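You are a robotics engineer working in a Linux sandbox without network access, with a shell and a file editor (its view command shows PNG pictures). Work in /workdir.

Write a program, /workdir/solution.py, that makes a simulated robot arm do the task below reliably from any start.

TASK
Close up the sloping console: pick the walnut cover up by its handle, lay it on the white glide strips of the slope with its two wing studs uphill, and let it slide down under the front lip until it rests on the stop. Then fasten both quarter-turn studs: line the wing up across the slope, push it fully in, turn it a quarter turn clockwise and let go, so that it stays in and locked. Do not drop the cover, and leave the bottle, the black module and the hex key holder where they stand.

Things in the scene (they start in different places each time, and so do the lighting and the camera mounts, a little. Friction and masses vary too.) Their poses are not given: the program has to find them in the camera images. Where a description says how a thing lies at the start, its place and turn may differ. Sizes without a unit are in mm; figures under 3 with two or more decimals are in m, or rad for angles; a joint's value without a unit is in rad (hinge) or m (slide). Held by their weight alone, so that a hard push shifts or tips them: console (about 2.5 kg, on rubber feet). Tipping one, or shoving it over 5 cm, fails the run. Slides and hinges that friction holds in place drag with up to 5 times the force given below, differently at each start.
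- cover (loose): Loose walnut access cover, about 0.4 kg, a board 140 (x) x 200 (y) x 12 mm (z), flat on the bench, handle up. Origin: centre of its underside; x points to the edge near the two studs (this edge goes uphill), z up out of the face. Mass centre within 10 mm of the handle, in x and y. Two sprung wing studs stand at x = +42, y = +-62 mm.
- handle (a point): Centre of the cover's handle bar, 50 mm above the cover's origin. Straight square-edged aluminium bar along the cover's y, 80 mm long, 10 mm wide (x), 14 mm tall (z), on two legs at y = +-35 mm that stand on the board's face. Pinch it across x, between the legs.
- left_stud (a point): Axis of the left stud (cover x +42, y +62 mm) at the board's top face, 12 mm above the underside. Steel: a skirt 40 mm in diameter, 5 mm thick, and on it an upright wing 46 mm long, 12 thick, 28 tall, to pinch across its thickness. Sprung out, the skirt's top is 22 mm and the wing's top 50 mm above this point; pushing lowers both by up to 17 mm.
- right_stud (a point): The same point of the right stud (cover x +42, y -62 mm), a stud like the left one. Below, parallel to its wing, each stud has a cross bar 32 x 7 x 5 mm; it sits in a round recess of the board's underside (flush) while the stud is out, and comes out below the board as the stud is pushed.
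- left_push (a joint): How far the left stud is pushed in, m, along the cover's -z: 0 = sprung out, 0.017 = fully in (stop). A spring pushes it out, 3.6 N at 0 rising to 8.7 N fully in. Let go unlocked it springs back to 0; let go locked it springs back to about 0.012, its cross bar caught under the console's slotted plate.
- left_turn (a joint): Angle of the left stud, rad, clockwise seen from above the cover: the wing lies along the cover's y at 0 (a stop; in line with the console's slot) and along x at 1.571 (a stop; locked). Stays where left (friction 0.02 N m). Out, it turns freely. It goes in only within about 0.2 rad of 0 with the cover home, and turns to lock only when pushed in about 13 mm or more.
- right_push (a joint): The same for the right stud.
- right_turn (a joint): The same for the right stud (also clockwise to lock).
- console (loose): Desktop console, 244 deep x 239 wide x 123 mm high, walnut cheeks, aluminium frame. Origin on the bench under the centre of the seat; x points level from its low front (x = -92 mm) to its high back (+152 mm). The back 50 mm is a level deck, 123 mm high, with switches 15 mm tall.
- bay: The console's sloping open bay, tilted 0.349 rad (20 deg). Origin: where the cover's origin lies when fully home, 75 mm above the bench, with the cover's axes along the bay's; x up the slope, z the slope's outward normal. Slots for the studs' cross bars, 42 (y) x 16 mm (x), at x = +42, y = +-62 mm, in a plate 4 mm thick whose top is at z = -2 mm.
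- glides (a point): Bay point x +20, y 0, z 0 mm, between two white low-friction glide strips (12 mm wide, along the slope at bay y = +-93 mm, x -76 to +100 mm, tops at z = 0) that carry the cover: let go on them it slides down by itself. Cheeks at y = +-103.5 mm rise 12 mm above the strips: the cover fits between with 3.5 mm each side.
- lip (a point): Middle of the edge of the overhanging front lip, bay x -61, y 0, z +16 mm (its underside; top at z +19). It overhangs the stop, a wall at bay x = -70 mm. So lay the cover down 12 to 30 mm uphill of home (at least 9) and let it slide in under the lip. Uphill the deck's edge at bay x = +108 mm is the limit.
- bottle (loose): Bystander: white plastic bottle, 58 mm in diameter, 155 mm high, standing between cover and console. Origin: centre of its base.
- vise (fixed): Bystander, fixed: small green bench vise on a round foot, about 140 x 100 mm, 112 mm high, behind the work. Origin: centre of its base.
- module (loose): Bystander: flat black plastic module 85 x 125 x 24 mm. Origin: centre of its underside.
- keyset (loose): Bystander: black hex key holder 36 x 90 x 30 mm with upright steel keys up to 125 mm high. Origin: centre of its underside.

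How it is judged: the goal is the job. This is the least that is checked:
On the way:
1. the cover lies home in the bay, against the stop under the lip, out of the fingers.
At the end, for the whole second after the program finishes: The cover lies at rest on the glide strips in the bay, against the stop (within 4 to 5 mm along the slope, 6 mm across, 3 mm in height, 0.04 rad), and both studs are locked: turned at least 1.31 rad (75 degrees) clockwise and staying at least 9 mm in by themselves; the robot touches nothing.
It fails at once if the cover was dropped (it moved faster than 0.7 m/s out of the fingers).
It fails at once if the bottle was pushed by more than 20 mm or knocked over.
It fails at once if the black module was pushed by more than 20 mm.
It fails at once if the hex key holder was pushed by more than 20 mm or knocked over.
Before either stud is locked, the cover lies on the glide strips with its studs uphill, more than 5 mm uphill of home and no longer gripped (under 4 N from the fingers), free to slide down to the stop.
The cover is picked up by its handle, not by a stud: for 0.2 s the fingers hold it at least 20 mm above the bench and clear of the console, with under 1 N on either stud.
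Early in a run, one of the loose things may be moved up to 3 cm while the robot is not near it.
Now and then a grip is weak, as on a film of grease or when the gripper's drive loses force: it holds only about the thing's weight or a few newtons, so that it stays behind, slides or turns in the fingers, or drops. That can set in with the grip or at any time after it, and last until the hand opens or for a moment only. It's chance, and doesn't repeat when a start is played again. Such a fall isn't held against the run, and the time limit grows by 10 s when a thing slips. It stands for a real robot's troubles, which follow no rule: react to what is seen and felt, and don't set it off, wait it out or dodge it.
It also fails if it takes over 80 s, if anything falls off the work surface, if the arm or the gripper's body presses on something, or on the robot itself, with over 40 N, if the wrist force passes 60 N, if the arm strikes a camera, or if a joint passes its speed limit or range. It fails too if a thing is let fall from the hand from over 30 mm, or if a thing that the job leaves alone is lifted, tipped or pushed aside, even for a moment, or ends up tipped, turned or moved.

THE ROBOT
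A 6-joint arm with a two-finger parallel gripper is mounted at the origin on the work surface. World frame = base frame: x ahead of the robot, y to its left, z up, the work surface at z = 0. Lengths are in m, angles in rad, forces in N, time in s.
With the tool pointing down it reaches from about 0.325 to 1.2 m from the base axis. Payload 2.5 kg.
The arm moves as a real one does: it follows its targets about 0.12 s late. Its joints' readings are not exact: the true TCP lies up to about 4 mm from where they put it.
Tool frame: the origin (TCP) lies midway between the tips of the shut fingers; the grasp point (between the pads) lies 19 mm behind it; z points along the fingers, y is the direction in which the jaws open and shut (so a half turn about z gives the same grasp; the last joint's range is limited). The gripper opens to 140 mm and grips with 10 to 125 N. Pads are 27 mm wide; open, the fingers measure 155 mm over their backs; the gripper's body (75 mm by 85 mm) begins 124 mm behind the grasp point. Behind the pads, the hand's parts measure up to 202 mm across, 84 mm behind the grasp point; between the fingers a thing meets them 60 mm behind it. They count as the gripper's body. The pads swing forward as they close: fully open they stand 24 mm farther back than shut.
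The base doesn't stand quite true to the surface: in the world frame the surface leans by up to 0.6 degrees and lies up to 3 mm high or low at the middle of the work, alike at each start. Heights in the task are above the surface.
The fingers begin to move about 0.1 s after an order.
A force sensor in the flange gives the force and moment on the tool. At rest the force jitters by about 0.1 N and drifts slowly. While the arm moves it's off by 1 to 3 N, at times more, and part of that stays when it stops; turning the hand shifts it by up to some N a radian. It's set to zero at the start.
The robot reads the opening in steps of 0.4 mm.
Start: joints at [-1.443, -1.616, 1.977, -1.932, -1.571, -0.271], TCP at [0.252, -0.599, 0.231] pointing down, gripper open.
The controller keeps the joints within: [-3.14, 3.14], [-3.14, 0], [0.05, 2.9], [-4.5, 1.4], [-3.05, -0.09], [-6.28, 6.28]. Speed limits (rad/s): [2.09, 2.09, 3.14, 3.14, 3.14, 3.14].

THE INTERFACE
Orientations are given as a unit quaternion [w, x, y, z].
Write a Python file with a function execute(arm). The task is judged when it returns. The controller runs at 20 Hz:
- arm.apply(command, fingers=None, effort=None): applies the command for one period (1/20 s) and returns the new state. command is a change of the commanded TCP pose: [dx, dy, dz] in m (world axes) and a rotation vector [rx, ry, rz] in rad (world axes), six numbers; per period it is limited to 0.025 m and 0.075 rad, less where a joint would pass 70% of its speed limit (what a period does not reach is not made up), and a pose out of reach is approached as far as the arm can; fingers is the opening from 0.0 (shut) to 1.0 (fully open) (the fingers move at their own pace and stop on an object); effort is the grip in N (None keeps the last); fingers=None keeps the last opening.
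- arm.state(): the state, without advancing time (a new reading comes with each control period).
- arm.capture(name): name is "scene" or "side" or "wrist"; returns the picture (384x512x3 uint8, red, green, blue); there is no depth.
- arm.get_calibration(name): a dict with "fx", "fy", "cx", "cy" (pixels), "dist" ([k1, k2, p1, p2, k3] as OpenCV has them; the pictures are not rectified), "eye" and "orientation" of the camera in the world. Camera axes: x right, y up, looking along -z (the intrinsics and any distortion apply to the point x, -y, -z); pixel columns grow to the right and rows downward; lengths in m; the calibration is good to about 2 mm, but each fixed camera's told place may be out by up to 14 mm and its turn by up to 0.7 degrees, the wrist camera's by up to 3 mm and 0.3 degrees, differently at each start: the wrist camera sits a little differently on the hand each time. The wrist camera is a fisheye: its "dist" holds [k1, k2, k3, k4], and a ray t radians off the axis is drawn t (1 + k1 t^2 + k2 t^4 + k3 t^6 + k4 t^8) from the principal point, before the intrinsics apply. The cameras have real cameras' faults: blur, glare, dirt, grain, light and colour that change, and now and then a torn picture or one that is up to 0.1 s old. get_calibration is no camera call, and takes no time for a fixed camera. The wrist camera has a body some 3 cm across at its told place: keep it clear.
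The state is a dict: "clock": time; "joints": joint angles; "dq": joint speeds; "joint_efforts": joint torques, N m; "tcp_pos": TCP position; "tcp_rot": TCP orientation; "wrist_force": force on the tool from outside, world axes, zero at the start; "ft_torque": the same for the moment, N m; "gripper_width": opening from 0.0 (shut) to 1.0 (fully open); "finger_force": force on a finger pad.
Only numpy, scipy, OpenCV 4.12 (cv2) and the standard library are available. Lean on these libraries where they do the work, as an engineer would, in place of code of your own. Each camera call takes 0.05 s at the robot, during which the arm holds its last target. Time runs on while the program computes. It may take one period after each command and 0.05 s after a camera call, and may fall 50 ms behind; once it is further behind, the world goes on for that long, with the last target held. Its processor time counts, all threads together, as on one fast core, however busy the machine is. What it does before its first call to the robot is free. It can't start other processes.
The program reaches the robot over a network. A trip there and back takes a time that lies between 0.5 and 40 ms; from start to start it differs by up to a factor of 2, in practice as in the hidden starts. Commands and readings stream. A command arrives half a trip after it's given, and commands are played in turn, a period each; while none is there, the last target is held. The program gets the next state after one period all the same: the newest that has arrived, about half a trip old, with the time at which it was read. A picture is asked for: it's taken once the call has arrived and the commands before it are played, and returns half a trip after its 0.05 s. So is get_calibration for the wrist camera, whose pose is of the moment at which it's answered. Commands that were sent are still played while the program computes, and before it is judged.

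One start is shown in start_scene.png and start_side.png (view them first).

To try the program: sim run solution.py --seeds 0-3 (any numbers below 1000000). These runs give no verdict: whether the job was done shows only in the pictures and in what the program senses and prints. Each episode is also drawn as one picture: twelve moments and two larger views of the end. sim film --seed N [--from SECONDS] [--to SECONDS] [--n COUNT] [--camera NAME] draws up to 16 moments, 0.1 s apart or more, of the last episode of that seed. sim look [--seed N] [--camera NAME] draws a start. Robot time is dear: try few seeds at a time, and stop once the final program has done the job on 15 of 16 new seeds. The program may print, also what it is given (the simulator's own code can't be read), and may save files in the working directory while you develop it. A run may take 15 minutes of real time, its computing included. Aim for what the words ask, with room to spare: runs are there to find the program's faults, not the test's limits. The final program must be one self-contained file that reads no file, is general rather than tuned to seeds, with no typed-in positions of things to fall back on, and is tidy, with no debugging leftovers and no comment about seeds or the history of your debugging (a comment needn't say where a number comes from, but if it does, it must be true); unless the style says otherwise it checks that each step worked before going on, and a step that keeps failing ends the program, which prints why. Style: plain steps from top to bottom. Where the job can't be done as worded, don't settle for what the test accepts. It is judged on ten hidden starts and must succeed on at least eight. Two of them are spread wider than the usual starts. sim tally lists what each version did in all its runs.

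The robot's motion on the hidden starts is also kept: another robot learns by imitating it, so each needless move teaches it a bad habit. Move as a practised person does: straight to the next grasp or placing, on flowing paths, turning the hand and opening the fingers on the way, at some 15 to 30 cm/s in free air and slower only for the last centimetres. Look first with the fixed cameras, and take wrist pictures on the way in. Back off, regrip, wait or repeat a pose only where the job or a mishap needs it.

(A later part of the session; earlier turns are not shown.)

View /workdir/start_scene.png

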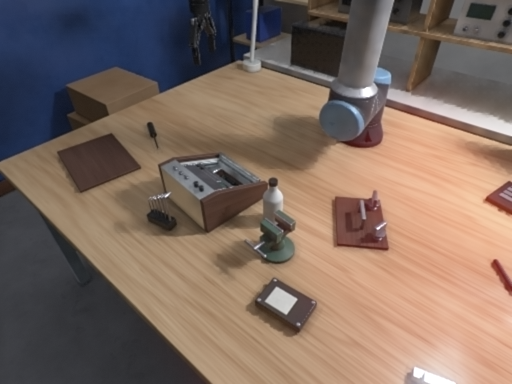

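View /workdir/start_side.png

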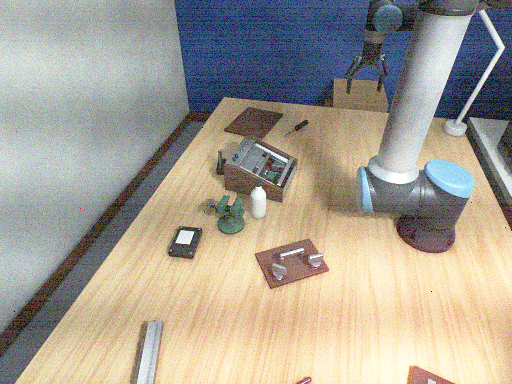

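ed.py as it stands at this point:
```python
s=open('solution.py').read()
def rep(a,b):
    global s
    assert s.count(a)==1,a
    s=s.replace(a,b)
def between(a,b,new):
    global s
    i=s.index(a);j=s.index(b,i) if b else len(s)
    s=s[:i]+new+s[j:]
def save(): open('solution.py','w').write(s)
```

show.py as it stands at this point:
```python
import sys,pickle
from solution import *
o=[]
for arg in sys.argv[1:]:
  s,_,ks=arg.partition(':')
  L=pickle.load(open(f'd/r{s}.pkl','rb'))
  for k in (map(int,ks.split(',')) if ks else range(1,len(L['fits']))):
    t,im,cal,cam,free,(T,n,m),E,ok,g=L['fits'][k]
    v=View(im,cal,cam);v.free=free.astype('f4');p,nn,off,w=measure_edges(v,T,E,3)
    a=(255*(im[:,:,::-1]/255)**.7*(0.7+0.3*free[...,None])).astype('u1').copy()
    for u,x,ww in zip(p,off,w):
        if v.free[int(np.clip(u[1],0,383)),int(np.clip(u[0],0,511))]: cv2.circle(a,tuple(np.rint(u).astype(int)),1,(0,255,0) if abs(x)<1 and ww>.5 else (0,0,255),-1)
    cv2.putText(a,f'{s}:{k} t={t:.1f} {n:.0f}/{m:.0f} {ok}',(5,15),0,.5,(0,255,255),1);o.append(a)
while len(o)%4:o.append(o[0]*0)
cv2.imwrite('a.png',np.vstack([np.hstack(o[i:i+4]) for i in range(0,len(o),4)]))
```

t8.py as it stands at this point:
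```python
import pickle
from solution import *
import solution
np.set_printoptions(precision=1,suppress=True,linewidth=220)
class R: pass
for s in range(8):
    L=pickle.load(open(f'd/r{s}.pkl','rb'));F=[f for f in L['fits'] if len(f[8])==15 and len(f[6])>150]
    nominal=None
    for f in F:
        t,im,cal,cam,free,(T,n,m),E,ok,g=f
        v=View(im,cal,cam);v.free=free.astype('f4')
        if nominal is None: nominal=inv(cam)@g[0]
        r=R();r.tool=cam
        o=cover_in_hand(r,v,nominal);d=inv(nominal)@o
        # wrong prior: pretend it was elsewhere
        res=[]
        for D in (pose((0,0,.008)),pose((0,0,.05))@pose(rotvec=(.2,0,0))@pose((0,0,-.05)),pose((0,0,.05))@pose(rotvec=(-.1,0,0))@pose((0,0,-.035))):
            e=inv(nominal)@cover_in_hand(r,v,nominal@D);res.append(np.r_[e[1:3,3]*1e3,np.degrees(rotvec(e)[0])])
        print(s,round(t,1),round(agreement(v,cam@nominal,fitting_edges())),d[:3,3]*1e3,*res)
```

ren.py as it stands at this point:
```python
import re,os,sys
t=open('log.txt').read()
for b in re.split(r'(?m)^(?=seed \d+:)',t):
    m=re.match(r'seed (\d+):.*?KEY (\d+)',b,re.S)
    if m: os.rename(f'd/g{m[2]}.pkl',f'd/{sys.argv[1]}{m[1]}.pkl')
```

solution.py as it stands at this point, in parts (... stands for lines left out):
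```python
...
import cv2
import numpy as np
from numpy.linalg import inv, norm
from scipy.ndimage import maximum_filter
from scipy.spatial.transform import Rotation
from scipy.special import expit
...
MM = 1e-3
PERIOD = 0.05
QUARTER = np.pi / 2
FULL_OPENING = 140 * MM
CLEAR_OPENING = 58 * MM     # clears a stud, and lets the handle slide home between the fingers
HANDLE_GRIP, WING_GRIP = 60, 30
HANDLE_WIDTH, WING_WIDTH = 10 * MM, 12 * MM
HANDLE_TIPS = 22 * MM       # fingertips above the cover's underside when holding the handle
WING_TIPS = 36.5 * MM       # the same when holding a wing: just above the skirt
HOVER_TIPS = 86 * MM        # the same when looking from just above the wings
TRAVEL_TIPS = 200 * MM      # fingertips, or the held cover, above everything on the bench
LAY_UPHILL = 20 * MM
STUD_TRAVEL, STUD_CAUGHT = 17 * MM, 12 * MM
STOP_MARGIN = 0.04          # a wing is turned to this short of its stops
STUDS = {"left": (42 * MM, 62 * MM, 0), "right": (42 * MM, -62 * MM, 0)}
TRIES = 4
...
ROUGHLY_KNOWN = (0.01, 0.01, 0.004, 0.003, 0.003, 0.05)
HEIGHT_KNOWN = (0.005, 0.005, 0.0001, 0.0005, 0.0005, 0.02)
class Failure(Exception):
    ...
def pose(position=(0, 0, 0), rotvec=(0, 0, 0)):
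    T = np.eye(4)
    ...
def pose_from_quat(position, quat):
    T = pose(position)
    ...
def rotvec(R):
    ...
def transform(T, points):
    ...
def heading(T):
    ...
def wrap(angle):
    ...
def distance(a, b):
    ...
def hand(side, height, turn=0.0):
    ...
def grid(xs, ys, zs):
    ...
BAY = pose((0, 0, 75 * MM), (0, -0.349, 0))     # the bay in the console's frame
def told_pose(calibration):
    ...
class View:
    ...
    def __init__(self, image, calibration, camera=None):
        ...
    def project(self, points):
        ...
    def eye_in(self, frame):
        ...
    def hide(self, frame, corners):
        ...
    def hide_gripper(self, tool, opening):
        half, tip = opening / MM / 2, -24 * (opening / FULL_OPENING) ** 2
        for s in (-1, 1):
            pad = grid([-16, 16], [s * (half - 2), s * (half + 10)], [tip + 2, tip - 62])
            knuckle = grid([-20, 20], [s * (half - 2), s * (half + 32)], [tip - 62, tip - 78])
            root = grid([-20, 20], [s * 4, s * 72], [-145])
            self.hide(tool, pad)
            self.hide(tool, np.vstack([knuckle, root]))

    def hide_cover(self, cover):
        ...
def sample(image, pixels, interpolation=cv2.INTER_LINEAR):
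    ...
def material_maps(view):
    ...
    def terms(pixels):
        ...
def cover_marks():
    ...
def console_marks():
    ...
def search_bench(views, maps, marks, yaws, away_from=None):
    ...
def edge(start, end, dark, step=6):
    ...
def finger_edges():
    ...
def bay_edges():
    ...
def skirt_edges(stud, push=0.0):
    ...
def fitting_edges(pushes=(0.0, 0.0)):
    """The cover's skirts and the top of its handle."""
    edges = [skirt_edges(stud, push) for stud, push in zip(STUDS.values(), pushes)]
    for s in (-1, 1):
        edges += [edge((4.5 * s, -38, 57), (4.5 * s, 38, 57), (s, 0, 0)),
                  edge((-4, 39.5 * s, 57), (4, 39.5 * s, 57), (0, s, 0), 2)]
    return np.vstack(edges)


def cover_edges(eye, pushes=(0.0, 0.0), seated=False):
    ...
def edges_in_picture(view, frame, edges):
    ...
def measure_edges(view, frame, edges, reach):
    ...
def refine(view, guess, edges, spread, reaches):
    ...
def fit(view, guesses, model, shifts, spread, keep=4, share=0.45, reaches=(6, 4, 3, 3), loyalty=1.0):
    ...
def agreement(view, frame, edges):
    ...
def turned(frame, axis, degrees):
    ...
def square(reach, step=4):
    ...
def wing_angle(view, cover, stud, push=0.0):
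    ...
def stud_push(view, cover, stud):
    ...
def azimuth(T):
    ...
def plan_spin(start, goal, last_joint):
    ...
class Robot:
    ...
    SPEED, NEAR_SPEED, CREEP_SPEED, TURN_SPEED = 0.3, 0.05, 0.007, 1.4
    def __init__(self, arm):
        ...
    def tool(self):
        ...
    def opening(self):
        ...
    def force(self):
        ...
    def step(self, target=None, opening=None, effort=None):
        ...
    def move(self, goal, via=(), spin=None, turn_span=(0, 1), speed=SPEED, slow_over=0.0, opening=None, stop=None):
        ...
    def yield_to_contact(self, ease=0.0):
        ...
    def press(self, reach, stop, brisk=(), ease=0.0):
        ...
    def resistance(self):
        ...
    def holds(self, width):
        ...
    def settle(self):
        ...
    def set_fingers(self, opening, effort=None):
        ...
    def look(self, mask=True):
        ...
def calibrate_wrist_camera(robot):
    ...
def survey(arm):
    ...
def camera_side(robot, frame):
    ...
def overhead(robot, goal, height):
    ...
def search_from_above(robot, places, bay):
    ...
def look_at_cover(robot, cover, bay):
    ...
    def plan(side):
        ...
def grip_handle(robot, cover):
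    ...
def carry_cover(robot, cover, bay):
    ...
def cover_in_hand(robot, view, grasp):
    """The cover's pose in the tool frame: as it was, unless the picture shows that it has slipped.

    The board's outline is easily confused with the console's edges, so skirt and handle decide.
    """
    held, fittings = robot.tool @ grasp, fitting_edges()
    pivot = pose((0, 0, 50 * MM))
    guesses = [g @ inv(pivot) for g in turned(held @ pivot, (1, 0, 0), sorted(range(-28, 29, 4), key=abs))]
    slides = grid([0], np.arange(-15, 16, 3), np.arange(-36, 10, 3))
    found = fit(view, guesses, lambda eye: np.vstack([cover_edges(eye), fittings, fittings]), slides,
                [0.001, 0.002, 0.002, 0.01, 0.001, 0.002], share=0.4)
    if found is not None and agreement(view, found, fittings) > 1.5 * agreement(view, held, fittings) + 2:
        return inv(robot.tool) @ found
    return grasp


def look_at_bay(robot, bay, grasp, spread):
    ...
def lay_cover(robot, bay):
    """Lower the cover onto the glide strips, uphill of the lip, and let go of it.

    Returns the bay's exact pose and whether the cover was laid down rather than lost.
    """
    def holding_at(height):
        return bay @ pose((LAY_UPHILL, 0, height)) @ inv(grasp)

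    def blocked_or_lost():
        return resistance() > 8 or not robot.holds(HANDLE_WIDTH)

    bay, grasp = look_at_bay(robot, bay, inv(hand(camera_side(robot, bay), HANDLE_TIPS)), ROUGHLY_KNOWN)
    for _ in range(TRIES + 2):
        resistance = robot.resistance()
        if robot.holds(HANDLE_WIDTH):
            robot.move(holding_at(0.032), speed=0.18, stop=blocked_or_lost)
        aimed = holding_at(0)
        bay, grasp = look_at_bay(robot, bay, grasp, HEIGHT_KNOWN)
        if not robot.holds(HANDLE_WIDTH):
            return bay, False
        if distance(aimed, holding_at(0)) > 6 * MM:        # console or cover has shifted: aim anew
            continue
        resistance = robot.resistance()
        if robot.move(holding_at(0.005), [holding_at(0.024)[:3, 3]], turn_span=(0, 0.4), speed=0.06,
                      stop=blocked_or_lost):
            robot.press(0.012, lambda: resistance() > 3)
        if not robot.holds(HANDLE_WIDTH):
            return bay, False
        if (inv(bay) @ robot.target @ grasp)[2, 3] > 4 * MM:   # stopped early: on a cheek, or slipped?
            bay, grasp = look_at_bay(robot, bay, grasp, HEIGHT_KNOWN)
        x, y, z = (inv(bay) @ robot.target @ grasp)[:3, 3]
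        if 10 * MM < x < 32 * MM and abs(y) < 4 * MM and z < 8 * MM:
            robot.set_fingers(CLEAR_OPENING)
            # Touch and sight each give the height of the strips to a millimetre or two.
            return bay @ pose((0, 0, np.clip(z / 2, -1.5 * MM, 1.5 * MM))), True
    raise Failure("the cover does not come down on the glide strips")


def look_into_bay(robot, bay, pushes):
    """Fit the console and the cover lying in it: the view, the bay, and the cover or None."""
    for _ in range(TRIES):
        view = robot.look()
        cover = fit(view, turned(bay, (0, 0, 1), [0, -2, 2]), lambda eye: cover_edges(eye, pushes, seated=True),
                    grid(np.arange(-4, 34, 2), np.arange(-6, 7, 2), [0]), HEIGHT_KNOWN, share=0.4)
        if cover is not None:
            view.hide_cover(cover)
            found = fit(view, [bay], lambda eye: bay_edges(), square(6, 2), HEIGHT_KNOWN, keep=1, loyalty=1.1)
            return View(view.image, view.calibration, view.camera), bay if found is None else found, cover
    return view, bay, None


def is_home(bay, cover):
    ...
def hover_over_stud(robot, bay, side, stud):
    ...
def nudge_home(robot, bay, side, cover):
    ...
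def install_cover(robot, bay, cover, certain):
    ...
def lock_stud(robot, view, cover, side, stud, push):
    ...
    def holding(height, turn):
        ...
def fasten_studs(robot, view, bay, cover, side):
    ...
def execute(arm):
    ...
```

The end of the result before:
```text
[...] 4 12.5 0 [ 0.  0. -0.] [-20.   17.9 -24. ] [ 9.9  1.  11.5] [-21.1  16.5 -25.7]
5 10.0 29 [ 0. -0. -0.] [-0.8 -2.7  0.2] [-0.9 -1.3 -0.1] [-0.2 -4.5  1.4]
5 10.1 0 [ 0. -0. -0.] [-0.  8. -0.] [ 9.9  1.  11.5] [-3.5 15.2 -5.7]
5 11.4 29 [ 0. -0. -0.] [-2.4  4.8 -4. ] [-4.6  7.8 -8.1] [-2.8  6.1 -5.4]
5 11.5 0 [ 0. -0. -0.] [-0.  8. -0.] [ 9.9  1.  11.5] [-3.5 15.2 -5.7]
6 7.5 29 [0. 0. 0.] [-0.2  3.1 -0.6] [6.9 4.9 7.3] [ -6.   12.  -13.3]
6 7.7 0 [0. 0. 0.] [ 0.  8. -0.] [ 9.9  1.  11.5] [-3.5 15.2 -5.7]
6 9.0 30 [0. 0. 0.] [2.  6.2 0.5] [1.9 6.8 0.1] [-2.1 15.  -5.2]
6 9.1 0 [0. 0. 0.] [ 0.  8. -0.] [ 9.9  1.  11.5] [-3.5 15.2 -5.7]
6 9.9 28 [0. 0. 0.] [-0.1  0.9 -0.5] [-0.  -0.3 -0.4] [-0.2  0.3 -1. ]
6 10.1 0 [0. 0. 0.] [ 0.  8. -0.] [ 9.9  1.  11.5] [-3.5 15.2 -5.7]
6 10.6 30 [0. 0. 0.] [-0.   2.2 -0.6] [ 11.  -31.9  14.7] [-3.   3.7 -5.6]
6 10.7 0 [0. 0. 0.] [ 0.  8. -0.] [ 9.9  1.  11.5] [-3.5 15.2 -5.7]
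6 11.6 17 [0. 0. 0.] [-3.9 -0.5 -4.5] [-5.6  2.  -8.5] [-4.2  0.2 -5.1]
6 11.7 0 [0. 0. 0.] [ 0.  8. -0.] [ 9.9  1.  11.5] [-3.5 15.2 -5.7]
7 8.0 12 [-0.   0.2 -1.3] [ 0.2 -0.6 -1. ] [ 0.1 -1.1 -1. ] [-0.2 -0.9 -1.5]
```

```bash
cd /workdir; python3 - <<'E'
from ed import *
rep('[s * (half - 2), s * (half + 10)]','[s * half, s * (half + 10)]')
rep('[s * (half - 2), s * (half + 32)]','[s * (half + 1), s * (half + 32)]')
rep('[s * 4, s * 72]','[s * 7, s * 72]')
rep('edge((-4, 39.5 * s, 57), (4, 39.5 * s, 57), (0, s, 0), 2)','edge((-3, 39.5 * s, 57), (3, 39.5 * s, 57), (0, s, 0), 1)')
rep('[0.001, 0.002, 0.002, 0.01, 0.001, 0.002], share=0.4)','[0.001, 0.003, 0.004, 0.04, 0.001, 0.002], keep=8, share=0.4)')
save()
E
cat > t8.py <<'E'
import pickle,time
from solution import *
np.set_printoptions(precision=1,suppress=True,linewidth=220)
class R: pass
o=[]
for s in range(8):
    L=pickle.load(open(f'd/r{s}.pkl','rb'));F=[f for f in L['fits'] if len(f[8])==15 and len(f[6])==198 or (len(f[8])==15 and abs(f[6][0,0,2]-.031)<.004)]
    nominal=None;st=L['steps'][0][3];mount=inv(L['fits'][0][5][0])@L['fits'][0][3]
    for f in F[:2]:
        t,im,cal,cam,free,(T,n,m),E,ok,g=f
        v=View(im,cal,cam);v.hide_gripper(cam@inv(mount),.0082)
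        if nominal is None: nominal=inv(cam)@g[0]
        r=R();r.tool=cam;t0=time.time()
        d=inv(nominal)@cover_in_hand(r,v,nominal);t0=time.time()-t0
        res=[]
        for D in (pose((0,0,.008)),pose((0,0,.05))@pose(rotvec=(.2,0,0))@pose((0,0,-.05)),pose((0,0,.05))@pose(rotvec=(-.1,0,0))@pose((0,0,-.035))):
            e=inv(nominal)@cover_in_hand(r,v,nominal@D);res.append(np.r_[e[1:3,3]*1e3,np.degrees(rotvec(e)[0])])
        print(s,round(t,1),round(t0,2),round(agreement(v,cam@nominal,fitting_edges())),d[:3,3]*1e3,*res)
    a=(255*(im[:,:,::-1]/255)**.6*(0.6+0.4*v.free[...,None])).astype('u1');a=cv2.resize(a[150:360,225:305],None,fx=3,fy=3)
    for q in v.project(transform(cam@nominal,cover_edges(v.eye_in(cam@nominal))[:,0])): cv2.circle(a,tuple(np.rint((q-[225,150]+.5)*3-.5).astype(int)),1,(0,0,255),-1)
    o.append(a)
cv2.imwrite('a.png',np.hstack(o))
E
python3 t8.py
```

View /workdir/a.png

```text
0 6.6 0.13 27 [0. 0. 0.] [-0.6  0.5 -1.5] [-0.7  0.5 -1.7] [-0.7  0.5 -1.6]
1 8.8 0.12 33 [-0.  0.  0.] [-0.5 -0.3 -1.1] [-0.4 -0.2 -0.9] [-1.1 -0.1 -1.7]
2 7.2 0.13 39 [ 0. -0.  0.] [-0.1  0.3 -0.6] [-0.1  0.3 -0.6] [-0.1  0.3 -0.6]
3 8.2 0.12 31 [0. 0. 0.] [-0.6  0.2 -1.4] [-0.6  0.2 -1.4] [-0.7  0.1 -1.5]
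3 9.6 0.13 26 [0. 0. 0.] [-2.2 15.  -5.9] [-1.7  7.1 -4.1] [2.1 3.2 0.2]
4 8.4 0.13 37 [ 0.  0. -0.] [-0.1  0.6 -0.3] [-0.1  0.5 -0.3] [-0.1  0.5 -0.2]
4 9.9 0.14 34 [ 0.  0. -0.] [-0.3  1.2 -0.6] [-0.3  1.2 -0.6] [-0.4  1.3 -0.7]
5 10.0 0.13 35 [ 0. -0. -0.] [-0.9 -1.   0. ] [-0.8 -0.9  0.1] [-0.9 -1.1  0. ]
5 11.4 0.13 37 [ 0. -0. -0.] [-1.6 -1.2 -0.6] [-1.6 -1.  -0.6] [-0.3 -0.1  0.5]
6 7.5 0.13 38 [0. 0. 0.] [7.2 7.2 4.5] [-0.  -0.2 -0.5] [-3.5 15.2 -5.7]
6 9.0 0.14 37 [0. 0. 0.] [2.4 2.2 1.7] [ 27.9 -37.2  29.6] [-1.9 12.9 -4.4]
7 8.0 0.14 13 [ 0.  -0.2 -0.8] [-0.2 -0.8 -1.6] [-0.1 -0.8 -1.5] [-0.7  0.1 -2.2]
```

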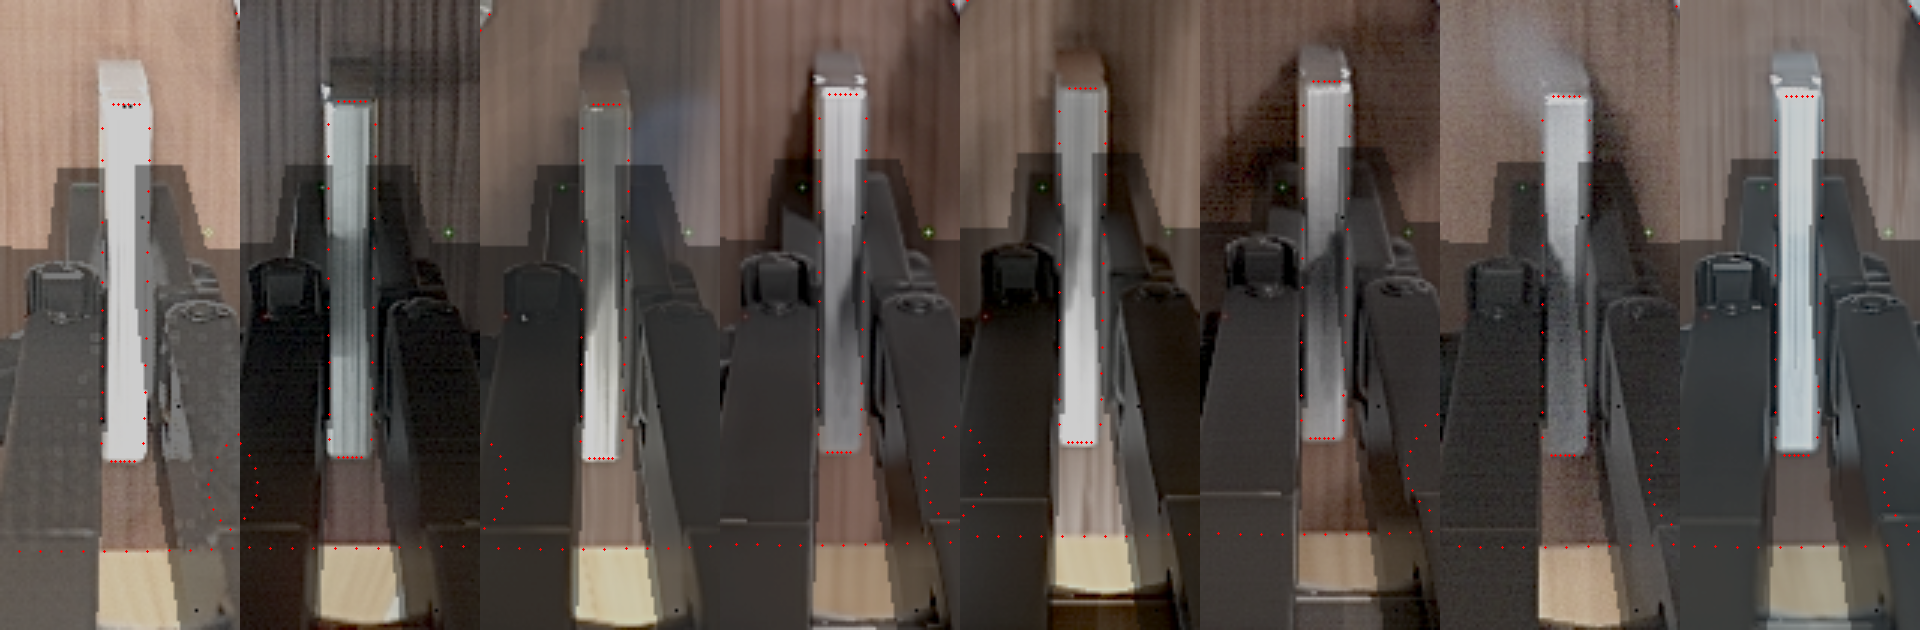

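```bash
cd /workdir; python3 - <<'E'
from ed import *
rep('''    found = fit(view, guesses, lambda eye: np.vstack([cover_edges(eye), fittings, fittings]), slides,
                [0.001, 0.003, 0.004, 0.04, 0.001, 0.002], keep=8, share=0.4)
''','''    far = -camera_side(robot, held)
    far_edge = edge((-5, 100 * far, 12), (5, 100 * far, 12), (0, -far, 0), 0.8)    # shows between the fingers
    edges = np.vstack([cover_edges(view.eye_in(held)), fittings, fittings, far_edge])
    found = fit(view, guesses, lambda eye: edges, slides, [0.001, 0.003, 0.004, 0.04, 0.001, 0.002], keep=10, share=0.4)
''')
rep('''    bay, grasp = look_at_bay(robot, bay, inv(hand(camera_side(robot, bay), HANDLE_TIPS)), ROUGHLY_KNOWN)
''','''    as_gripped = inv(hand(camera_side(robot, bay), HANDLE_TIPS))
    bay, grasp = look_at_bay(robot, bay, as_gripped, ROUGHLY_KNOWN)
''')
rep('''        if robot.move(holding_at(0.005), [holding_at(0.024)[:3, 3]], turn_span=(0, 0.4), speed=0.06,
                      stop=blocked_or_lost):
            robot.press(0.012, lambda: resistance() > 3)''','''        gap = 0.005 if distance(grasp, as_gripped) < 3 * MM else 0.015      # a slipped cover is less surely placed
        if robot.move(holding_at(gap), [holding_at(0.024)[:3, 3]], turn_span=(0, 0.4), speed=0.06,
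                      stop=blocked_or_lost):
            robot.press(2.5 * gap, lambda: resistance() > 3)''')
save()
E
sed -i 's/r.tool=cam;/r.tool=cam;r.target=cam@inv(mount);/' t8.py; python3 t8.py; bash run.sh 3-6
```

```text
0 6.6 0.16 27 [0. 0. 0.] [-0.7  0.5 -1.7] [ 0.3  0.3 -0.3] [-0.6  0.3 -1.5]
1 8.8 0.14 33 [-0.  0.  0.] [-0.4  0.  -0.9] [-0.4  0.  -0.9] [-0.4  0.  -0.8]
2 7.2 0.15 39 [ 0. -0.  0.] [-0.1  0.2 -0.7] [-0.1  0.2 -0.6] [-0.5  0.8 -0.8]
3 8.2 0.14 31 [0. 0. 0.] [-0.  -0.6 -0.7] [ 0.4  0.4 -0.4] [-0.  -0.6 -0.7]
3 9.6 0.14 26 [0. 0. 0.] [2.1 3.2 0.2] [3.  4.6 0.6] [-2.4 17.7 -6.6]
4 8.4 0.13 37 [ 0.  0. -0.] [-0.1  0.5 -0.3] [-0.1  0.5 -0.4] [ 0.1  0.4 -0.5]
4 9.9 0.12 34 [ 0.  0. -0.] [-0.5  1.3 -0.8] [-0.6  1.4 -0.8] [-0.6  1.4 -0.8]
5 10.0 0.13 35 [ 0. -0. -0.] [-0.8 -1.2  0.2] [-0.3 -0.3  0.5] [-0.8 -1.3  0.1]
5 11.4 0.15 37 [ 0. -0. -0.] [-0.3 -0.1  0.5] [-0.5 -0.6  0.4] [-0.4 -0.4  0.4]
6 7.5 0.14 38 [0. 0. 0.] [-0.9  6.  -2.4] [-0.  -0.2 -0.4] [-1.5  0.  -3.1]
6 9.0 0.14 37 [0. 0. 0.] [ 0.  8. -0.] [3.  6.  1.4] [-3.5 15.2 -5.7]
7 8.0 0.13 13 [-0.1  0.4 -1.1] [ 0.4 -1.1 -0.7] [ 0.5 -0.9 -0.6] [ 0.3 -1.1 -0.7]
seed 3: ran (26.43 s, 0.64 s of it while the program computed)
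  peaks (forces smoothed over 0.04 s; joint_speed as a share of its limit): {'wrist_N': 24.48, 'joint_speed': 0.53}
  printed:
      fit t=0.1 73/78  [ 252.  -599.5  233.2] [180.    0.  -67.1]
    > search_bench t=0.3 (array([ 0.506, -0.176]), 5, 2.07)
    > search_bench t=0.4 (array([0.562, 0.152]), 7, 1.79)
      fit t=4.1 129/160  [561.9 151.   -4.8] [-0.1  0.1  4.8]
      fit t=4.2 128/160  [561.9 151.   -4.8] [-0.2  0.1  4.8]
      fit t=7.9 156/217  [ 486.2 -222.7  198.3] [ -0.6 -19.9   4.9]
    > cover_in_hand t=7.9 (array([0., 0., 0.]), array([0., 0., 0.]))
      fit t=8.0 118/122  [ 501.3 -176.4   74.6] [  0.1 -20.    2.4]
      fit t=9.1 134/221  [ 506.8 -173.7  113.8] [  0.5 -19.9   2.3]
    > cover_in_hand t=9.1 (array([0., 0., 0.]), array([0., 0., 0.]))
      fit t=9.2 96/98  [ 501.8 -176.1   74.7] [ -0.5 -20.    2.3]
    > press 6.4
      fit t=12.6 79/84  [ 501.9 -175.4   74. ] [ -0.6 -20.    2.4]
      fit t=12.6 83/95  [ 501.9 -175.8   74. ] [ -0.5 -20.    2.3]
    > look_into_bay t=12.6 (array([-0. ,  0.4, -0. ]), array([-0.   ,  0.   ,  0.002]))
    > wing_angle t=12.6 0.46
    > press 17.2
    > lock_stud t=17.7 True
      fit t=19.3 113/128  [ 501.5 -172.    73.9] [ -0.5 -20.    2.3]
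      fit t=19.3 107/111  [ 501.4 -175.7   73.9] [ -0.6 -20.    2.4]
    > look_into_bay t=19.3 (array([ 0.2,  3.6, -0. ]), array([ 0.   ,  0.   , -0.002]))
    > wing_angle t=19.3 0.36
    > press 17.2
    > lock_stud t=24.3 True
      fit t=25.1 78/100  [ 500.8 -171.9   73.7] [ -0.6 -20.    2.5]
      fit t=25.1 104/120  [ 501.5 -174.3   74. ] [ -0.5 -20.    2.3]
    > look_into_bay t=25.1 (array([-0.7,  2.5, -0. ]), array([-0.   ,  0.   ,  0.004]))
    > stud_push t=25.1 0.012
    > stud_push t=25.1 0.012
    > wing_angle t=25.1 1.5
    > wing_angle t=25.1 1.54
    Done: the cover is home and both studs are locked.
seed 4: ran (26.34 s, 0.64 s of it while the program computed)
  peaks (forces smoothed over 0.04 s; joint_speed as a share of its limit): {'wrist_N': 26.52, 'joint_speed': 0.55}
  printed:
      fit t=0.1 66/78  [ 252.1 -599.9  229.8] [-180.     0.   -67.1]
    > search_bench t=0.3 (array([0.458, 0.24 ]), -10, 2.16)
    > search_bench t=0.4 (array([ 0.522, -0.312]), 120, 1.64)
      fit t=2.8 109/152  [ 522.9 -312.8   -2.1] [-0.00e+00  1.00e-01  1.21e+02]
      fit t=2.8 112/152  [ 522.8 -312.7   -2.1] [-0.00e+00  1.00e-01  1.21e+02]
      fit t=8.1 174/220  [441.6 288.1 199.1] [ -0.3 -19.9 -10. ]
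    > cover_in_hand t=8.1 (array([0., 0., 0.]), array([0., 0., 0.]))
      fit t=8.2 121/122  [462.  236.1  71.6] [ -0.2 -20.  -11.8]
      fit t=9.3 165/221  [468.5 234.1 108.7] [ -0.8 -19.9 -11.8]
    > cover_in_hand t=9.3 (array([0., 0., 0.]), array([0., 0., 0.]))
      fit t=9.4 87/97  [462.6 236.   71.8] [ -0.1 -20.  -12. ]
    > press 6.4
      fit t=12.7 110/128  [462.6 235.9  71.1] [ -0.1 -20.  -12. ]
      fit t=12.7 108/111  [462.6 235.5  71.1] [ -0.1 -20.  -12. ]
    > look_into_bay t=12.7 (array([-0.1,  0.4,  0. ]), array([-0., -0., -0.]))
    > wing_angle t=12.7 0.38
    > press 17.2
    > lock_stud t=17.6 True
      fit t=19.2 64/69  [461.5 232.8  70.9] [ -0.2 -20.  -11.5]
      fit t=19.2 95/118  [462.3 235.6  71. ] [ -0.1 -20.  -12. ]
    > look_into_bay t=19.2 (array([-0.2, -2.9, -0. ]), array([0.   , 0.   , 0.007]))
    > wing_angle t=19.2 0.38
    > press 17.2
    > lock_stud t=24.2 True
      fit t=25.0 89/114  [461.9 232.9  71.1] [ -0.1 -20.  -12. ]
      fit t=25.0 84/103  [461.9 234.6  71. ] [ -0.2 -20.  -11.7]
    > look_into_bay t=25.0 (array([ 0.4, -1.6, -0. ]), array([-0.   , -0.   , -0.006]))
    > stud_push t=25.0 0.012
    > stud_push t=25.0 0.012
    > wing_angle t=25.0 1.5
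    > wing_angle t=25.0 1.52
    Done: the cover is home and both studs are locked.
seed 5: ran (28.04 s, 0.65 s of it while the program computed)
  peaks (forces smoothed over 0.04 s; joint_speed as a share of its limit): {'wrist_N': 26.37, 'joint_speed': 0.51}
  printed:
      fit t=0.1 78/78  [ 252.1 -601.6  230.6] [179.9  -0.  -67.2]
    > search_bench t=0.3 (array([ 0.53, -0.32]), -5, 2.14)
    > search_bench t=0.4 (array([0.522, 0.248]), -150, 1.65)
      fit t=4.4 134/167  [543.3 239.4  -4.9] [ 2.000e-01 -1.000e-01 -1.502e+02]
      fit t=4.4 134/167  [543.2 239.3  -4.8] [   0.3   -0.2 -150.2]
      fit t=9.7 163/223  [ 503.1 -363.1  197.3] [ -0.2 -19.9  -4.9]
    > cover_in_hand t=9.7 (array([0., 0., 0.]), array([0., 0., 0.]))
      fit t=9.8 102/116  [ 524.9 -320.2   74.9] [  0.3 -20.   -6.1]
      fit t=10.9 141/223  [ 532.9 -322.3  110.9] [ -1.  -19.9  -6.1]
    > cover_in_hand t=10.9 (array([0., 0., 0.]), array([0., 0., 0.]))
      fit t=10.9 73/97  [ 526.  -320.3   75.3] [  0.4 -20.   -6.3]
    > press 5.3
      fit t=14.1 76/82  [ 525.7 -320.2   74.9] [  0.3 -20.   -6. ]
      fit t=14.1 59/94  [ 526.2 -319.9   75.1] [  0.4 -20.   -6.3]
    > look_into_bay t=14.1 (array([-0.5, -0.3, -0. ]), array([-0.   ,  0.   ,  0.004]))
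    > wing_angle t=14.1 0.7
    > press 17.3
    > lock_stud t=19.3 True
      fit t=20.9 111/121  [ 525.1 -323.1   74.8] [  0.4 -20.   -6.3]
      fit t=20.9 95/109  [ 525.9 -320.3   75. ] [  0.4 -20.   -6.2]
    > look_into_bay t=20.9 (array([-0.6, -2.8, -0. ]), array([ 0.   ,  0.   , -0.001]))
    > wing_angle t=20.9 0.18
    > press 17.2
    > lock_stud t=25.9 True
      fit t=26.7 76/99  [ 524.1 -322.6   74.5] [  0.3 -20.   -6.1]
      fit t=26.7 114/125  [ 525.3 -319.7   74.8] [  0.3 -20.   -6.1]
    > look_into_bay t=26.7 (array([-0.9, -3.1, -0. ]), array([0.   , 0.   , 0.001]))
    > stud_push t=26.7 0.012
    > stud_push t=26.7 0.012
    > wing_angle t=26.7 1.52
    > wing_angle t=26.7 1.54
    Done: the cover is home and both studs are locked.
seed 6: ran (25.54 s, 0.69 s of it while the program computed)
  peaks (forces smoothed over 0.04 s; joint_speed as a share of its limit): {'wrist_N': 21.41, 'joint_speed': 0.53}
  printed:
      fit t=0.1 78/78  [ 251.3 -599.4  233.7] [-180.    0.  -67.]
    > search_bench t=0.3 (array([0.514, 0.352]), -5, 2.08)
    > search_bench t=0.4 (array([ 0.53 , -0.136]), -23, 1.58)
      fit t=3.3 131/159  [ 518.8 -144.2   -2.2] [ -0.1  -0.1 -24. ]
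      fit t=3.4 127/159  [ 518.9 -144.1   -2. ] [ -0.1  -0.1 -24. ]
      fit t=7.3 140/220  [486.1 308.8 198.6] [ -0.5 -19.9  -4.9]
    > cover_in_hand t=7.3 (array([0., 0., 0.]), array([0., 0., 0.]))
      fit t=7.4 110/110  [509.  344.   71.7] [ -0.5 -20.   -3.5]
      fit t=8.5 142/220  [516.7 343.3 107.6] [ -0.6 -19.9  -3.5]
    > cover_in_hand t=8.5 (array([0., 0., 0.]), array([0., 0., 0.]))
      fit t=8.6 98/98  [509.3 344.   71.7] [ -0.4 -19.9  -3.6]
    > press 6.8
      fit t=11.9 74/84  [509.2 344.6  70.8] [ -0.4 -19.9  -3.7]
      fit t=11.9 83/94  [509.  344.   70.7] [ -0.4 -19.9  -3.6]
    > look_into_bay t=11.9 (array([ 0.1,  0.6, -0. ]), array([-0.   ,  0.   , -0.002]))
    > wing_angle t=11.9 0.42
    > press 17.1
    > lock_stud t=16.9 True
      fit t=18.5 84/125  [509.6 344.5  70.9] [ -0.3 -19.9  -3.9]
      fit t=18.5 100/112  [508.9 343.8  70.7] [ -0.4 -19.9  -3.6]
    > look_into_bay t=18.5 (array([ 0.6,  0.8, -0. ]), array([ 0.   ,  0.   , -0.005]))
    > wing_angle t=18.5 0.08
    > press 17.1
    > lock_stud t=23.4 True
      fit t=24.2 64/100  [508.4 345.   70.5] [ -0.4 -19.9  -3.6]
      fit t=24.2 124/124  [508.7 344.3  70.7] [ -0.5 -20.   -3.5]
    > look_into_bay t=24.2 (array([-0.4,  0.6, -0. ]), array([-0.   ,  0.   , -0.001]))
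    > stud_push t=24.2 0.012
    > stud_push t=24.2 0.012
    > wing_angle t=24.2 1.52
    > wing_angle t=24.2 1.56
    Done: the cover is home and both studs are locked.
seed 3 drawn, picture: /workdir/pics/film_39_3.png
seed 4 drawn, picture: /workdir/pics/film_39_4.png
seed 5 drawn, picture: /workdir/pics/film_39_5.png
seed 6 drawn, picture: /workdir/pics/film_39_6.png
4 run
```

```bash
cd /workdir; python3 - <<'E'
from ed import *
between('def look_into_bay(','        if cover is not None:','''def look_into_bay(robot, bay, pushes):
    """Fit the console and the cover lying in it: the view, the bay, and the cover or None."""
    on_a_cheek = [bay @ pose((0, s * 8 * MM, 6 * MM), (s * 0.06, 0, 0)) for s in (-1, 1)]
    guesses = turned(bay, (0, 0, 1), [0, -2, 2]) + on_a_cheek
    for _ in range(TRIES):
        view = robot.look()
        cover = fit(view, guesses, lambda eye: cover_edges(eye, pushes, seated=True),
                    grid(np.arange(-4, 34, 2), np.arange(-4, 5, 2), [0]), HEIGHT_KNOWN, share=0.4, loyalty=1.2)
''')
save()
E
cat > run.sh <<'E'
cat solution.py harness.py $2 > dev.py; sim run dev.py --seeds $1 > log.txt; python3 ren.py r; cat log.txt >> all.log; python3 summ.py
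E
cat > summ.py <<'E'
import re
for b in re.split(r'(?m)^(?=seed \d+:)',open('log.txt').read()):
    if not b.strip(): continue
    L=b.split('\n');print(L[0],L[1].split('):')[-1])
    print('   fits',' '.join(m[0]+m[1].strip() for m in re.findall(r'fit t=\S+ (\d+/\d+) (REJECT)?',b)))
    for k in ('search_bench','press','wing_angle','stud_push'):
        print('  ',k,[x.split(',')[-1] if k=='search_bench' else x for x in re.findall(r'> '+k+r' (?:t=\S+ )?(.*)',b)],end='')
    print();print('   bay',re.sub(r'array|[() ]','',' | '.join(re.findall(r'> look_into_bay t=\S+ (.*)',b))))
    for l in L[2:]:
        s=l.strip()
        if s and not re.match(r'fit t|> |KEY|printed|\d+ run|seed \d+ drawn',s) or ('cover_in_hand' in s and re.search('[1-9]',s.split('(',1)[1])): print('   ',s)
E
bash run.sh 8-19
```

```text
seed 8: ran (25.3 s, 0.74 s of it while the program computed)  {'wrist_N': 23.86, 'joint_speed': 0.55}
   fits 76/78 147/163 149/163 157/223 121/126 136/218 87/97 70/83 73/94 102/121 101/115 75/100 112/120
   search_bench [' 2.24)', ' 1.75)']   press ['6.0', '17.2', '17.2']   wing_angle ['0.16', '0.3', '1.5', '1.52']   stud_push ['0.012', '0.012']
   bay [-1.5,0.5,0.],[-0.,0.,0.]|[-0.,-2.1,0.],[-0.,-0.,-0.005]|[0.3,-1.7,0.],[0.,-0.,-0.004]
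    Done: the cover is home and both studs are locked.
seed 9: ran (28.22 s, 0.69 s of it while the program computed)  {'wrist_N': 23.06, 'joint_speed': 0.5}
   fits 78/78 99/149 102/149 163/222 81/90 136/221 68/98 77/85 65/94 104/121 107/112 67/100 131/135
   search_bench [' 1.96)', ' 1.81)']   press ['5.3', '17.1', '17.2']   wing_angle ['0.72', '0.54', '1.5', '1.52']   stud_push ['0.012', '0.012']
   bay [-1.6,0.5,-0.],[-0.,0.,-0.005]|[-0.9,-2.5,-0.],[0.,0.,-0.001]|[-0.7,-2.6,0.],[0.,0.,0.]
    Done: the cover is home and both studs are locked.
seed 10: ran (25.04 s, 0.74 s of it while the program computed)  {'wrist_N': 21.61, 'joint_speed': 0.57}
   fits 69/78 124/141 125/141 167/223 114/120 162/223 95/98 73/78 82/94 111/124 110/114 79/100 112/118
   search_bench [' 2.26)', ' 1.83)']   press ['6.2', '17.1', '17.1']   wing_angle ['0.26', '0.22', '1.52', '1.54']   stud_push ['0.012', '0.012']
   bay [-0.2,0.2,-0.],[-0.,0.,-0.001]|[0.4,-0.1,-0.],[0.,0.,-0.004]|[-0.4,-0.4,-0.],[-0.,0.,0.001]
    Done: the cover is home and both studs are locked.
seed 11: ran (26.08 s, 0.68 s of it while the program computed)  {'wrist_N': 21.81, 'joint_speed': 0.52}
   fits 78/78 148/167 146/167 161/219 133/135 143/224 99/99 79/85 83/94 111/126 114/116 67/100 116/124
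   search_bench [' 2.26)', ' 1.59)']   press ['5.8', '17.1', '17.1']   wing_angle ['0.46', '0.18', '1.52', '1.54']   stud_push ['0.012', '0.012']
   bay [-0.5,0.4,0.],[0.,0.,0.]|[-0.2,0.8,0.],[0.,0.,-0.005]|[-0.1,0.5,0.],[0.,0.,0.001]
    Done: the cover is home and both studs are locked.
seed 12: ran (27.37 s, 0.65 s of it while the program computed)  {'wrist_N': 20.28, 'joint_speed': 0.51}
   fits 65/78 129/154 128/154 165/220 127/135 178/220 96/98 95/128 93/111 61/72 106/119 93/118 63/104
   search_bench [' 2.1)', ' 1.7)']   press ['1.9', '17.1', '17.1']   wing_angle ['0.74', '0.54', '1.52', '1.5']   stud_push ['0.012', '0.012']
   bay [-1.7,0.4,0.],[0.,-0.,-0.004]|[-0.9,-1.2,0.],[-0.,0.,0.009]|[0.5,-1.5,0.],[0.,0.,-0.]
    Done: the cover is home and both studs are locked.
seed 13: ran (27.66 s, 0.62 s of it while the program computed)  {'wrist_N': 23.35, 'joint_speed': 0.53}
   fits 78/78 135/163 134/163 176/219 76/95 126/219 72/98 78/86 79/95 106/121 99/111 65/100 124/137
   search_bench [' 2.07)', ' 1.89)']   press ['6.3', '17.2', '17.1']   wing_angle ['0.76', '0.02', '1.5', '1.52']   stud_push ['0.012', '0.012']
   bay [-0.6,0.1,0.],[0.,0.,-0.003]|[-0.9,-2.5,-0.],[0.,0.,0.]|[-0.3,-2.4,0.],[0.,0.,-0.007]
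    Done: the cover is home and both studs are locked.
seed 14: ran (27.53 s, 0.7 s of it while the program computed)  {'wrist_N': 19.31, 'joint_speed': 0.52}
   fits 78/78 123/149 127/148 162/219 134/138 134/220 85/97 93/128 95/111 61/72 95/123 91/121 88/105
   search_bench [' 1.99)', ' 1.88)']   press ['6.3', '17.1', '17.2']   wing_angle ['0.02', '0.14', '1.52', '1.48']   stud_push ['0.012', '0.012']
   bay [-0.3,0.2,-0.],[0.,0.,0.]|[-0.3,-0.5,-0.],[0.,0.,0.008]|[0.3,-0.4,-0.],[0.,0.,0.002]
    Done: the cover is home and both studs are locked.
seed 15: ran (25.65 s, 0.63 s of it while the program computed)  {'wrist_N': 20.81, 'joint_speed': 0.57}
   fits 78/78 128/148 129/148 161/221 94/100 148/220 75/99 69/77 63/95 96/120 93/112 60/100 115/116
   search_bench [' 2.22)', ' 1.8)']   press ['7.8', '17.1', '17.1']   wing_angle ['0.6', '0.26', '1.52', '1.54']   stud_push ['0.012', '0.012']
   bay [1.1,0.3,-0.],[0.,0.,0.002]|[0.5,-2.2,0.],[-0.,0.,-0.012]|[0.,-2.4,0.1],[0.,-0.,-0.]
    Done: the cover is home and both studs are locked.
seed 16: ran (29.27 s, 0.69 s of it while the program computed)  {'wrist_N': 24.24, 'joint_speed': 0.52}
   fits 78/78 132/171 136/171 167/220 89/89 132/221 75/97 66/84 71/94 100/121 111/115 69/100 119/128
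   search_bench [' 1.88)', ' 1.57)']   press ['17.6', '17.1', '17.2']   wing_angle ['0.3', '0.58', '1.52', '1.54']   stud_push ['0.012', '0.012']
   bay [-1.3,0.4,0.],[0.,0.,-0.006]|[-0.5,-2.4,0.],[-0.,0.,-0.001]|[-0.3,-2.4,0.],[0.,-0.,-0.005]
    > cover_in_hand t=9.5 (array([-0.4, -0.4, -3.1]), array([-0.006,  0.   , -0.001]))
    Done: the cover is home and both studs are locked.
seed 17: ran (25.71 s, 0.71 s of it while the program computed)  {'wrist_N': 22.88, 'joint_speed': 0.55}
   fits 78/78 106/144 112/144 178/219 101/101 173/223 96/96 91/128 110/110 61/68 104/119 87/114 102/104
   search_bench [' 1.99)', ' 1.52)']   press ['6.4', '17.1', '17.1']   wing_angle ['0.64', '0.32', '1.52', '1.5']   stud_push ['0.012', '0.012']
   bay [-0.1,0.1,-0.],[-0.,0.,-0.001]|[-0.3,0.8,-0.],[0.,0.,0.006]|[0.8,1.3,-0.],[-0.,-0.,-0.004]
    Done: the cover is home and both studs are locked.
seed 18: ran (27.81 s, 0.75 s of it while the program computed)  {'wrist_N': 19.98, 'joint_speed': 0.53}
   fits 63/78 122/156 123/156 165/223 75/83 135/227 73/99 76/85 77/95 112/128 111/114 77/100 116/123
   search_bench [' 2.0)', ' 1.82)']   press ['5.7', '17.1', '17.1']   wing_angle ['0.1', '0.26', '1.5', '1.52']   stud_push ['0.012', '0.012']
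   bay [-0.6,0.8,-0.],[-0.,0.,0.002]|[0.2,3.3,-0.],[0.,0.,-0.001]|[-0.7,2.4,-0.],[-0.,0.,0.004]
    Done: the cover is home and both studs are locked.
seed 19: ran (27.63 s, 0.67 s of it while the program computed)  {'wrist_N': 23.58, 'joint_speed': 0.54}
   fits 78/78 127/160 128/160 181/225 119/124 168/227 78/97 70/80 84/95 106/120 106/113 75/100 111/121
   search_bench [' 2.1)', ' 1.8)']   press ['6.1', '17.1', '17.0']   wing_angle ['0.42', '0.36', '1.52', '1.54']   stud_push ['0.012', '0.012']
   bay [-0.1,0.3,0.],[0.,0.,0.]|[-0.7,-2.5,-0.],[0.,0.,-0.002]|[-0.4,-2.5,-0.],[-0.,0.,-0.003]
    Done: the cover is home and both studs are locked.
```

```bash
cd /workdir; cat > ff.py <<'E'
import sys,pickle,numpy as np
for s in sys.argv[1:]:
    L=pickle.load(open(f'd/r{s}.pkl','rb'));f=None;e=None;n=0;segs=[]
    for c,ff,ee,st in L['steps']:
        if ff is not None and ff!=f:
            f=ff;n=0
            if f==0: segs.append([])
        n+=1
        if f==0 and n>9: segs[-1].append((st['finger_force'],st['gripper_width']*140))
    print(s,[f'ff{min(a[0] for a in g):.0f}-{max(a[0] for a in g):.0f} w{min(a[1] for a in g):.1f}-{max(a[1] for a in g):.1f}' for g in segs if g])
E
python3 ff.py 3 4 5 6 $(seq 8 19); sim tally; python3 show.py 12:3,4,5,6 16:3,4,5,6; grep -A14 "seed 12:" log.txt | tail -9; grep -A14 "seed 16:" log.txt | tail -9; ls -t pics | head -12
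```

View /workdir/a.png

```text
3 ['ff59-60 w8.2-8.2', 'ff33-36 w10.6-10.6', 'ff33-35 w10.6-10.6']
4 ['ff59-61 w8.2-8.2', 'ff33-35 w10.6-10.6', 'ff33-36 w10.6-10.6']
5 ['ff59-60 w8.2-8.2', 'ff32-36 w10.6-10.6', 'ff33-36 w10.6-10.6']
6 ['ff59-61 w8.2-8.2', 'ff33-35 w10.6-10.6', 'ff33-35 w10.6-10.6']
8 ['ff59-59 w8.2-8.2', 'ff33-35 w10.6-10.6', 'ff33-35 w10.6-10.6']
9 ['ff59-59 w8.2-8.2', 'ff33-35 w10.6-10.6', 'ff33-35 w10.6-10.6']
10 ['ff59-61 w8.2-8.2', 'ff33-35 w10.6-10.6', 'ff33-35 w10.6-10.6']
11 ['ff59-61 w8.2-8.2', 'ff33-35 w10.6-10.6', 'ff33-35 w10.6-10.6']
12 ['ff56-63 w7.8-8.2', 'ff33-35 w10.6-10.6', 'ff33-35 w10.6-10.6']
13 ['ff58-60 w8.2-8.2', 'ff33-35 w10.6-10.6', 'ff33-35 w10.6-10.6']
14 ['ff59-61 w8.2-8.2', 'ff33-35 w10.6-10.6', 'ff33-35 w10.6-10.6']
15 ['ff59-59 w8.2-8.2', 'ff33-35 w10.6-10.6', 'ff33-35 w10.6-10.6']
16 ['ff57-67 w7.8-8.2', 'ff33-35 w10.6-10.6', 'ff33-35 w10.6-10.6']
17 ['ff59-61 w8.2-8.2', 'ff33-35 w10.6-10.6', 'ff33-35 w10.6-10.6']
18 ['ff58-59 w8.2-8.2', 'ff33-35 w10.6-10.6', 'ff33-35 w10.6-10.6']
19 ['ff59-59 w8.2-8.2', 'ff33-35 w10.6-10.6', 'ff33-35 w10.6-10.6']
version 1, grab.py: 2 runs, on seeds 0-1; peak wrist force 0 N, highest fall 0 mm, largest shift of a thing to be left alone 0 mm
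version 2, grab.py: 16 runs, on seeds 0-15; peak wrist force 0 N, highest fall 0 mm, largest shift of a thing to be left alone 0 mm
version 3, survey.py: 3 runs, on seeds 0-2; peak wrist force 3 N, highest fall 0 mm, largest shift of a thing to be left alone 0 mm
version 4, dev.py: 2 runs, on seeds 1-2; peak wrist force 40 N, highest fall 0 mm, largest shift of a thing to be left alone 0 mm
version 5, dev.py: 8 runs, on seeds 0-7; peak wrist force 78 N, highest fall 0 mm, largest shift of a thing to be left alone 0 mm
version 6, dev.py: 4 runs, on seeds 3-6; peak wrist force 62 N, highest fall 0 mm, largest shift of a thing to be left alone 0 mm
version 7, dev.py: 4 runs, on seeds 3-6; peak wrist force 26 N, highest fall 0 mm, largest shift of a thing to be left alone 0 mm
version 8, dev.py: 12 runs, on seeds 8-19; peak wrist force 24 N, highest fall 0 mm, largest shift of a thing to be left alone 0 mm
The program as it stands hasn't run.
      fit t=4.4 129/154  [559.9 216.4  -2.9] [ 1.000e-01 -1.000e-01 -1.765e+02]
      fit t=4.4 128/154  [559.7 216.3  -2.9] [   0.2   -0.2 -176.6]
      fit t=9.3 165/220  [ 435.8 -287.6  195.9] [ -0.2 -19.9 -10.1]
    > cover_in_hand t=9.3 (array([0., 0., 0.]), array([0., 0., 0.]))
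      fit t=9.4 127/135  [ 438.5 -347.8   77.4] [  0.4 -20.   -9.5]
      fit t=10.5 178/220  [ 447.9 -349.   110.7] [  0.2 -19.9  -9.6]
    > cover_in_hand t=10.5 (array([0., 0., 0.]), array([0., 0., 0.]))
      fit t=10.6 96/98  [ 438.5 -347.6   77.4] [  0.4 -20.   -9.4]
    > press 1.9
      fit t=4.7 132/171  [543.9 339.8  -5.7] [ -0.1  -0.  -89.7]
      fit t=4.8 136/171  [543.8 339.8  -5.4] [ -0.1  -0.1 -89.8]
      fit t=9.5 167/220  [ 534.6 -298.9  195.7] [ -0.3 -19.9  -5.1]
    > cover_in_hand t=9.5 (array([-0.4, -0.4, -3.1]), array([-0.006,  0.   , -0.001]))
      fit t=9.6 89/89  [ 560.6 -280.7   77. ] [  0.4 -20.   -4.1]
      fit t=10.6 132/221  [ 567.4 -280.1  114.8] [  0.9 -19.9  -4.2]
    > cover_in_hand t=10.6 (array([0., 0., 0.]), array([ 0., -0.,  0.]))
      fit t=10.7 75/97  [ 562.1 -280.8   77.6] [  0.5 -20.   -4.5]
    > press 17.6
film_51_19.png
film_51_18.png
film_51_17.png
film_51_16.png
film_51_15.png
film_51_14.png
film_51_13.png
film_51_12.png
film_51_11.png
film_51_10.png
film_51_9.png
film_51_8.png
```

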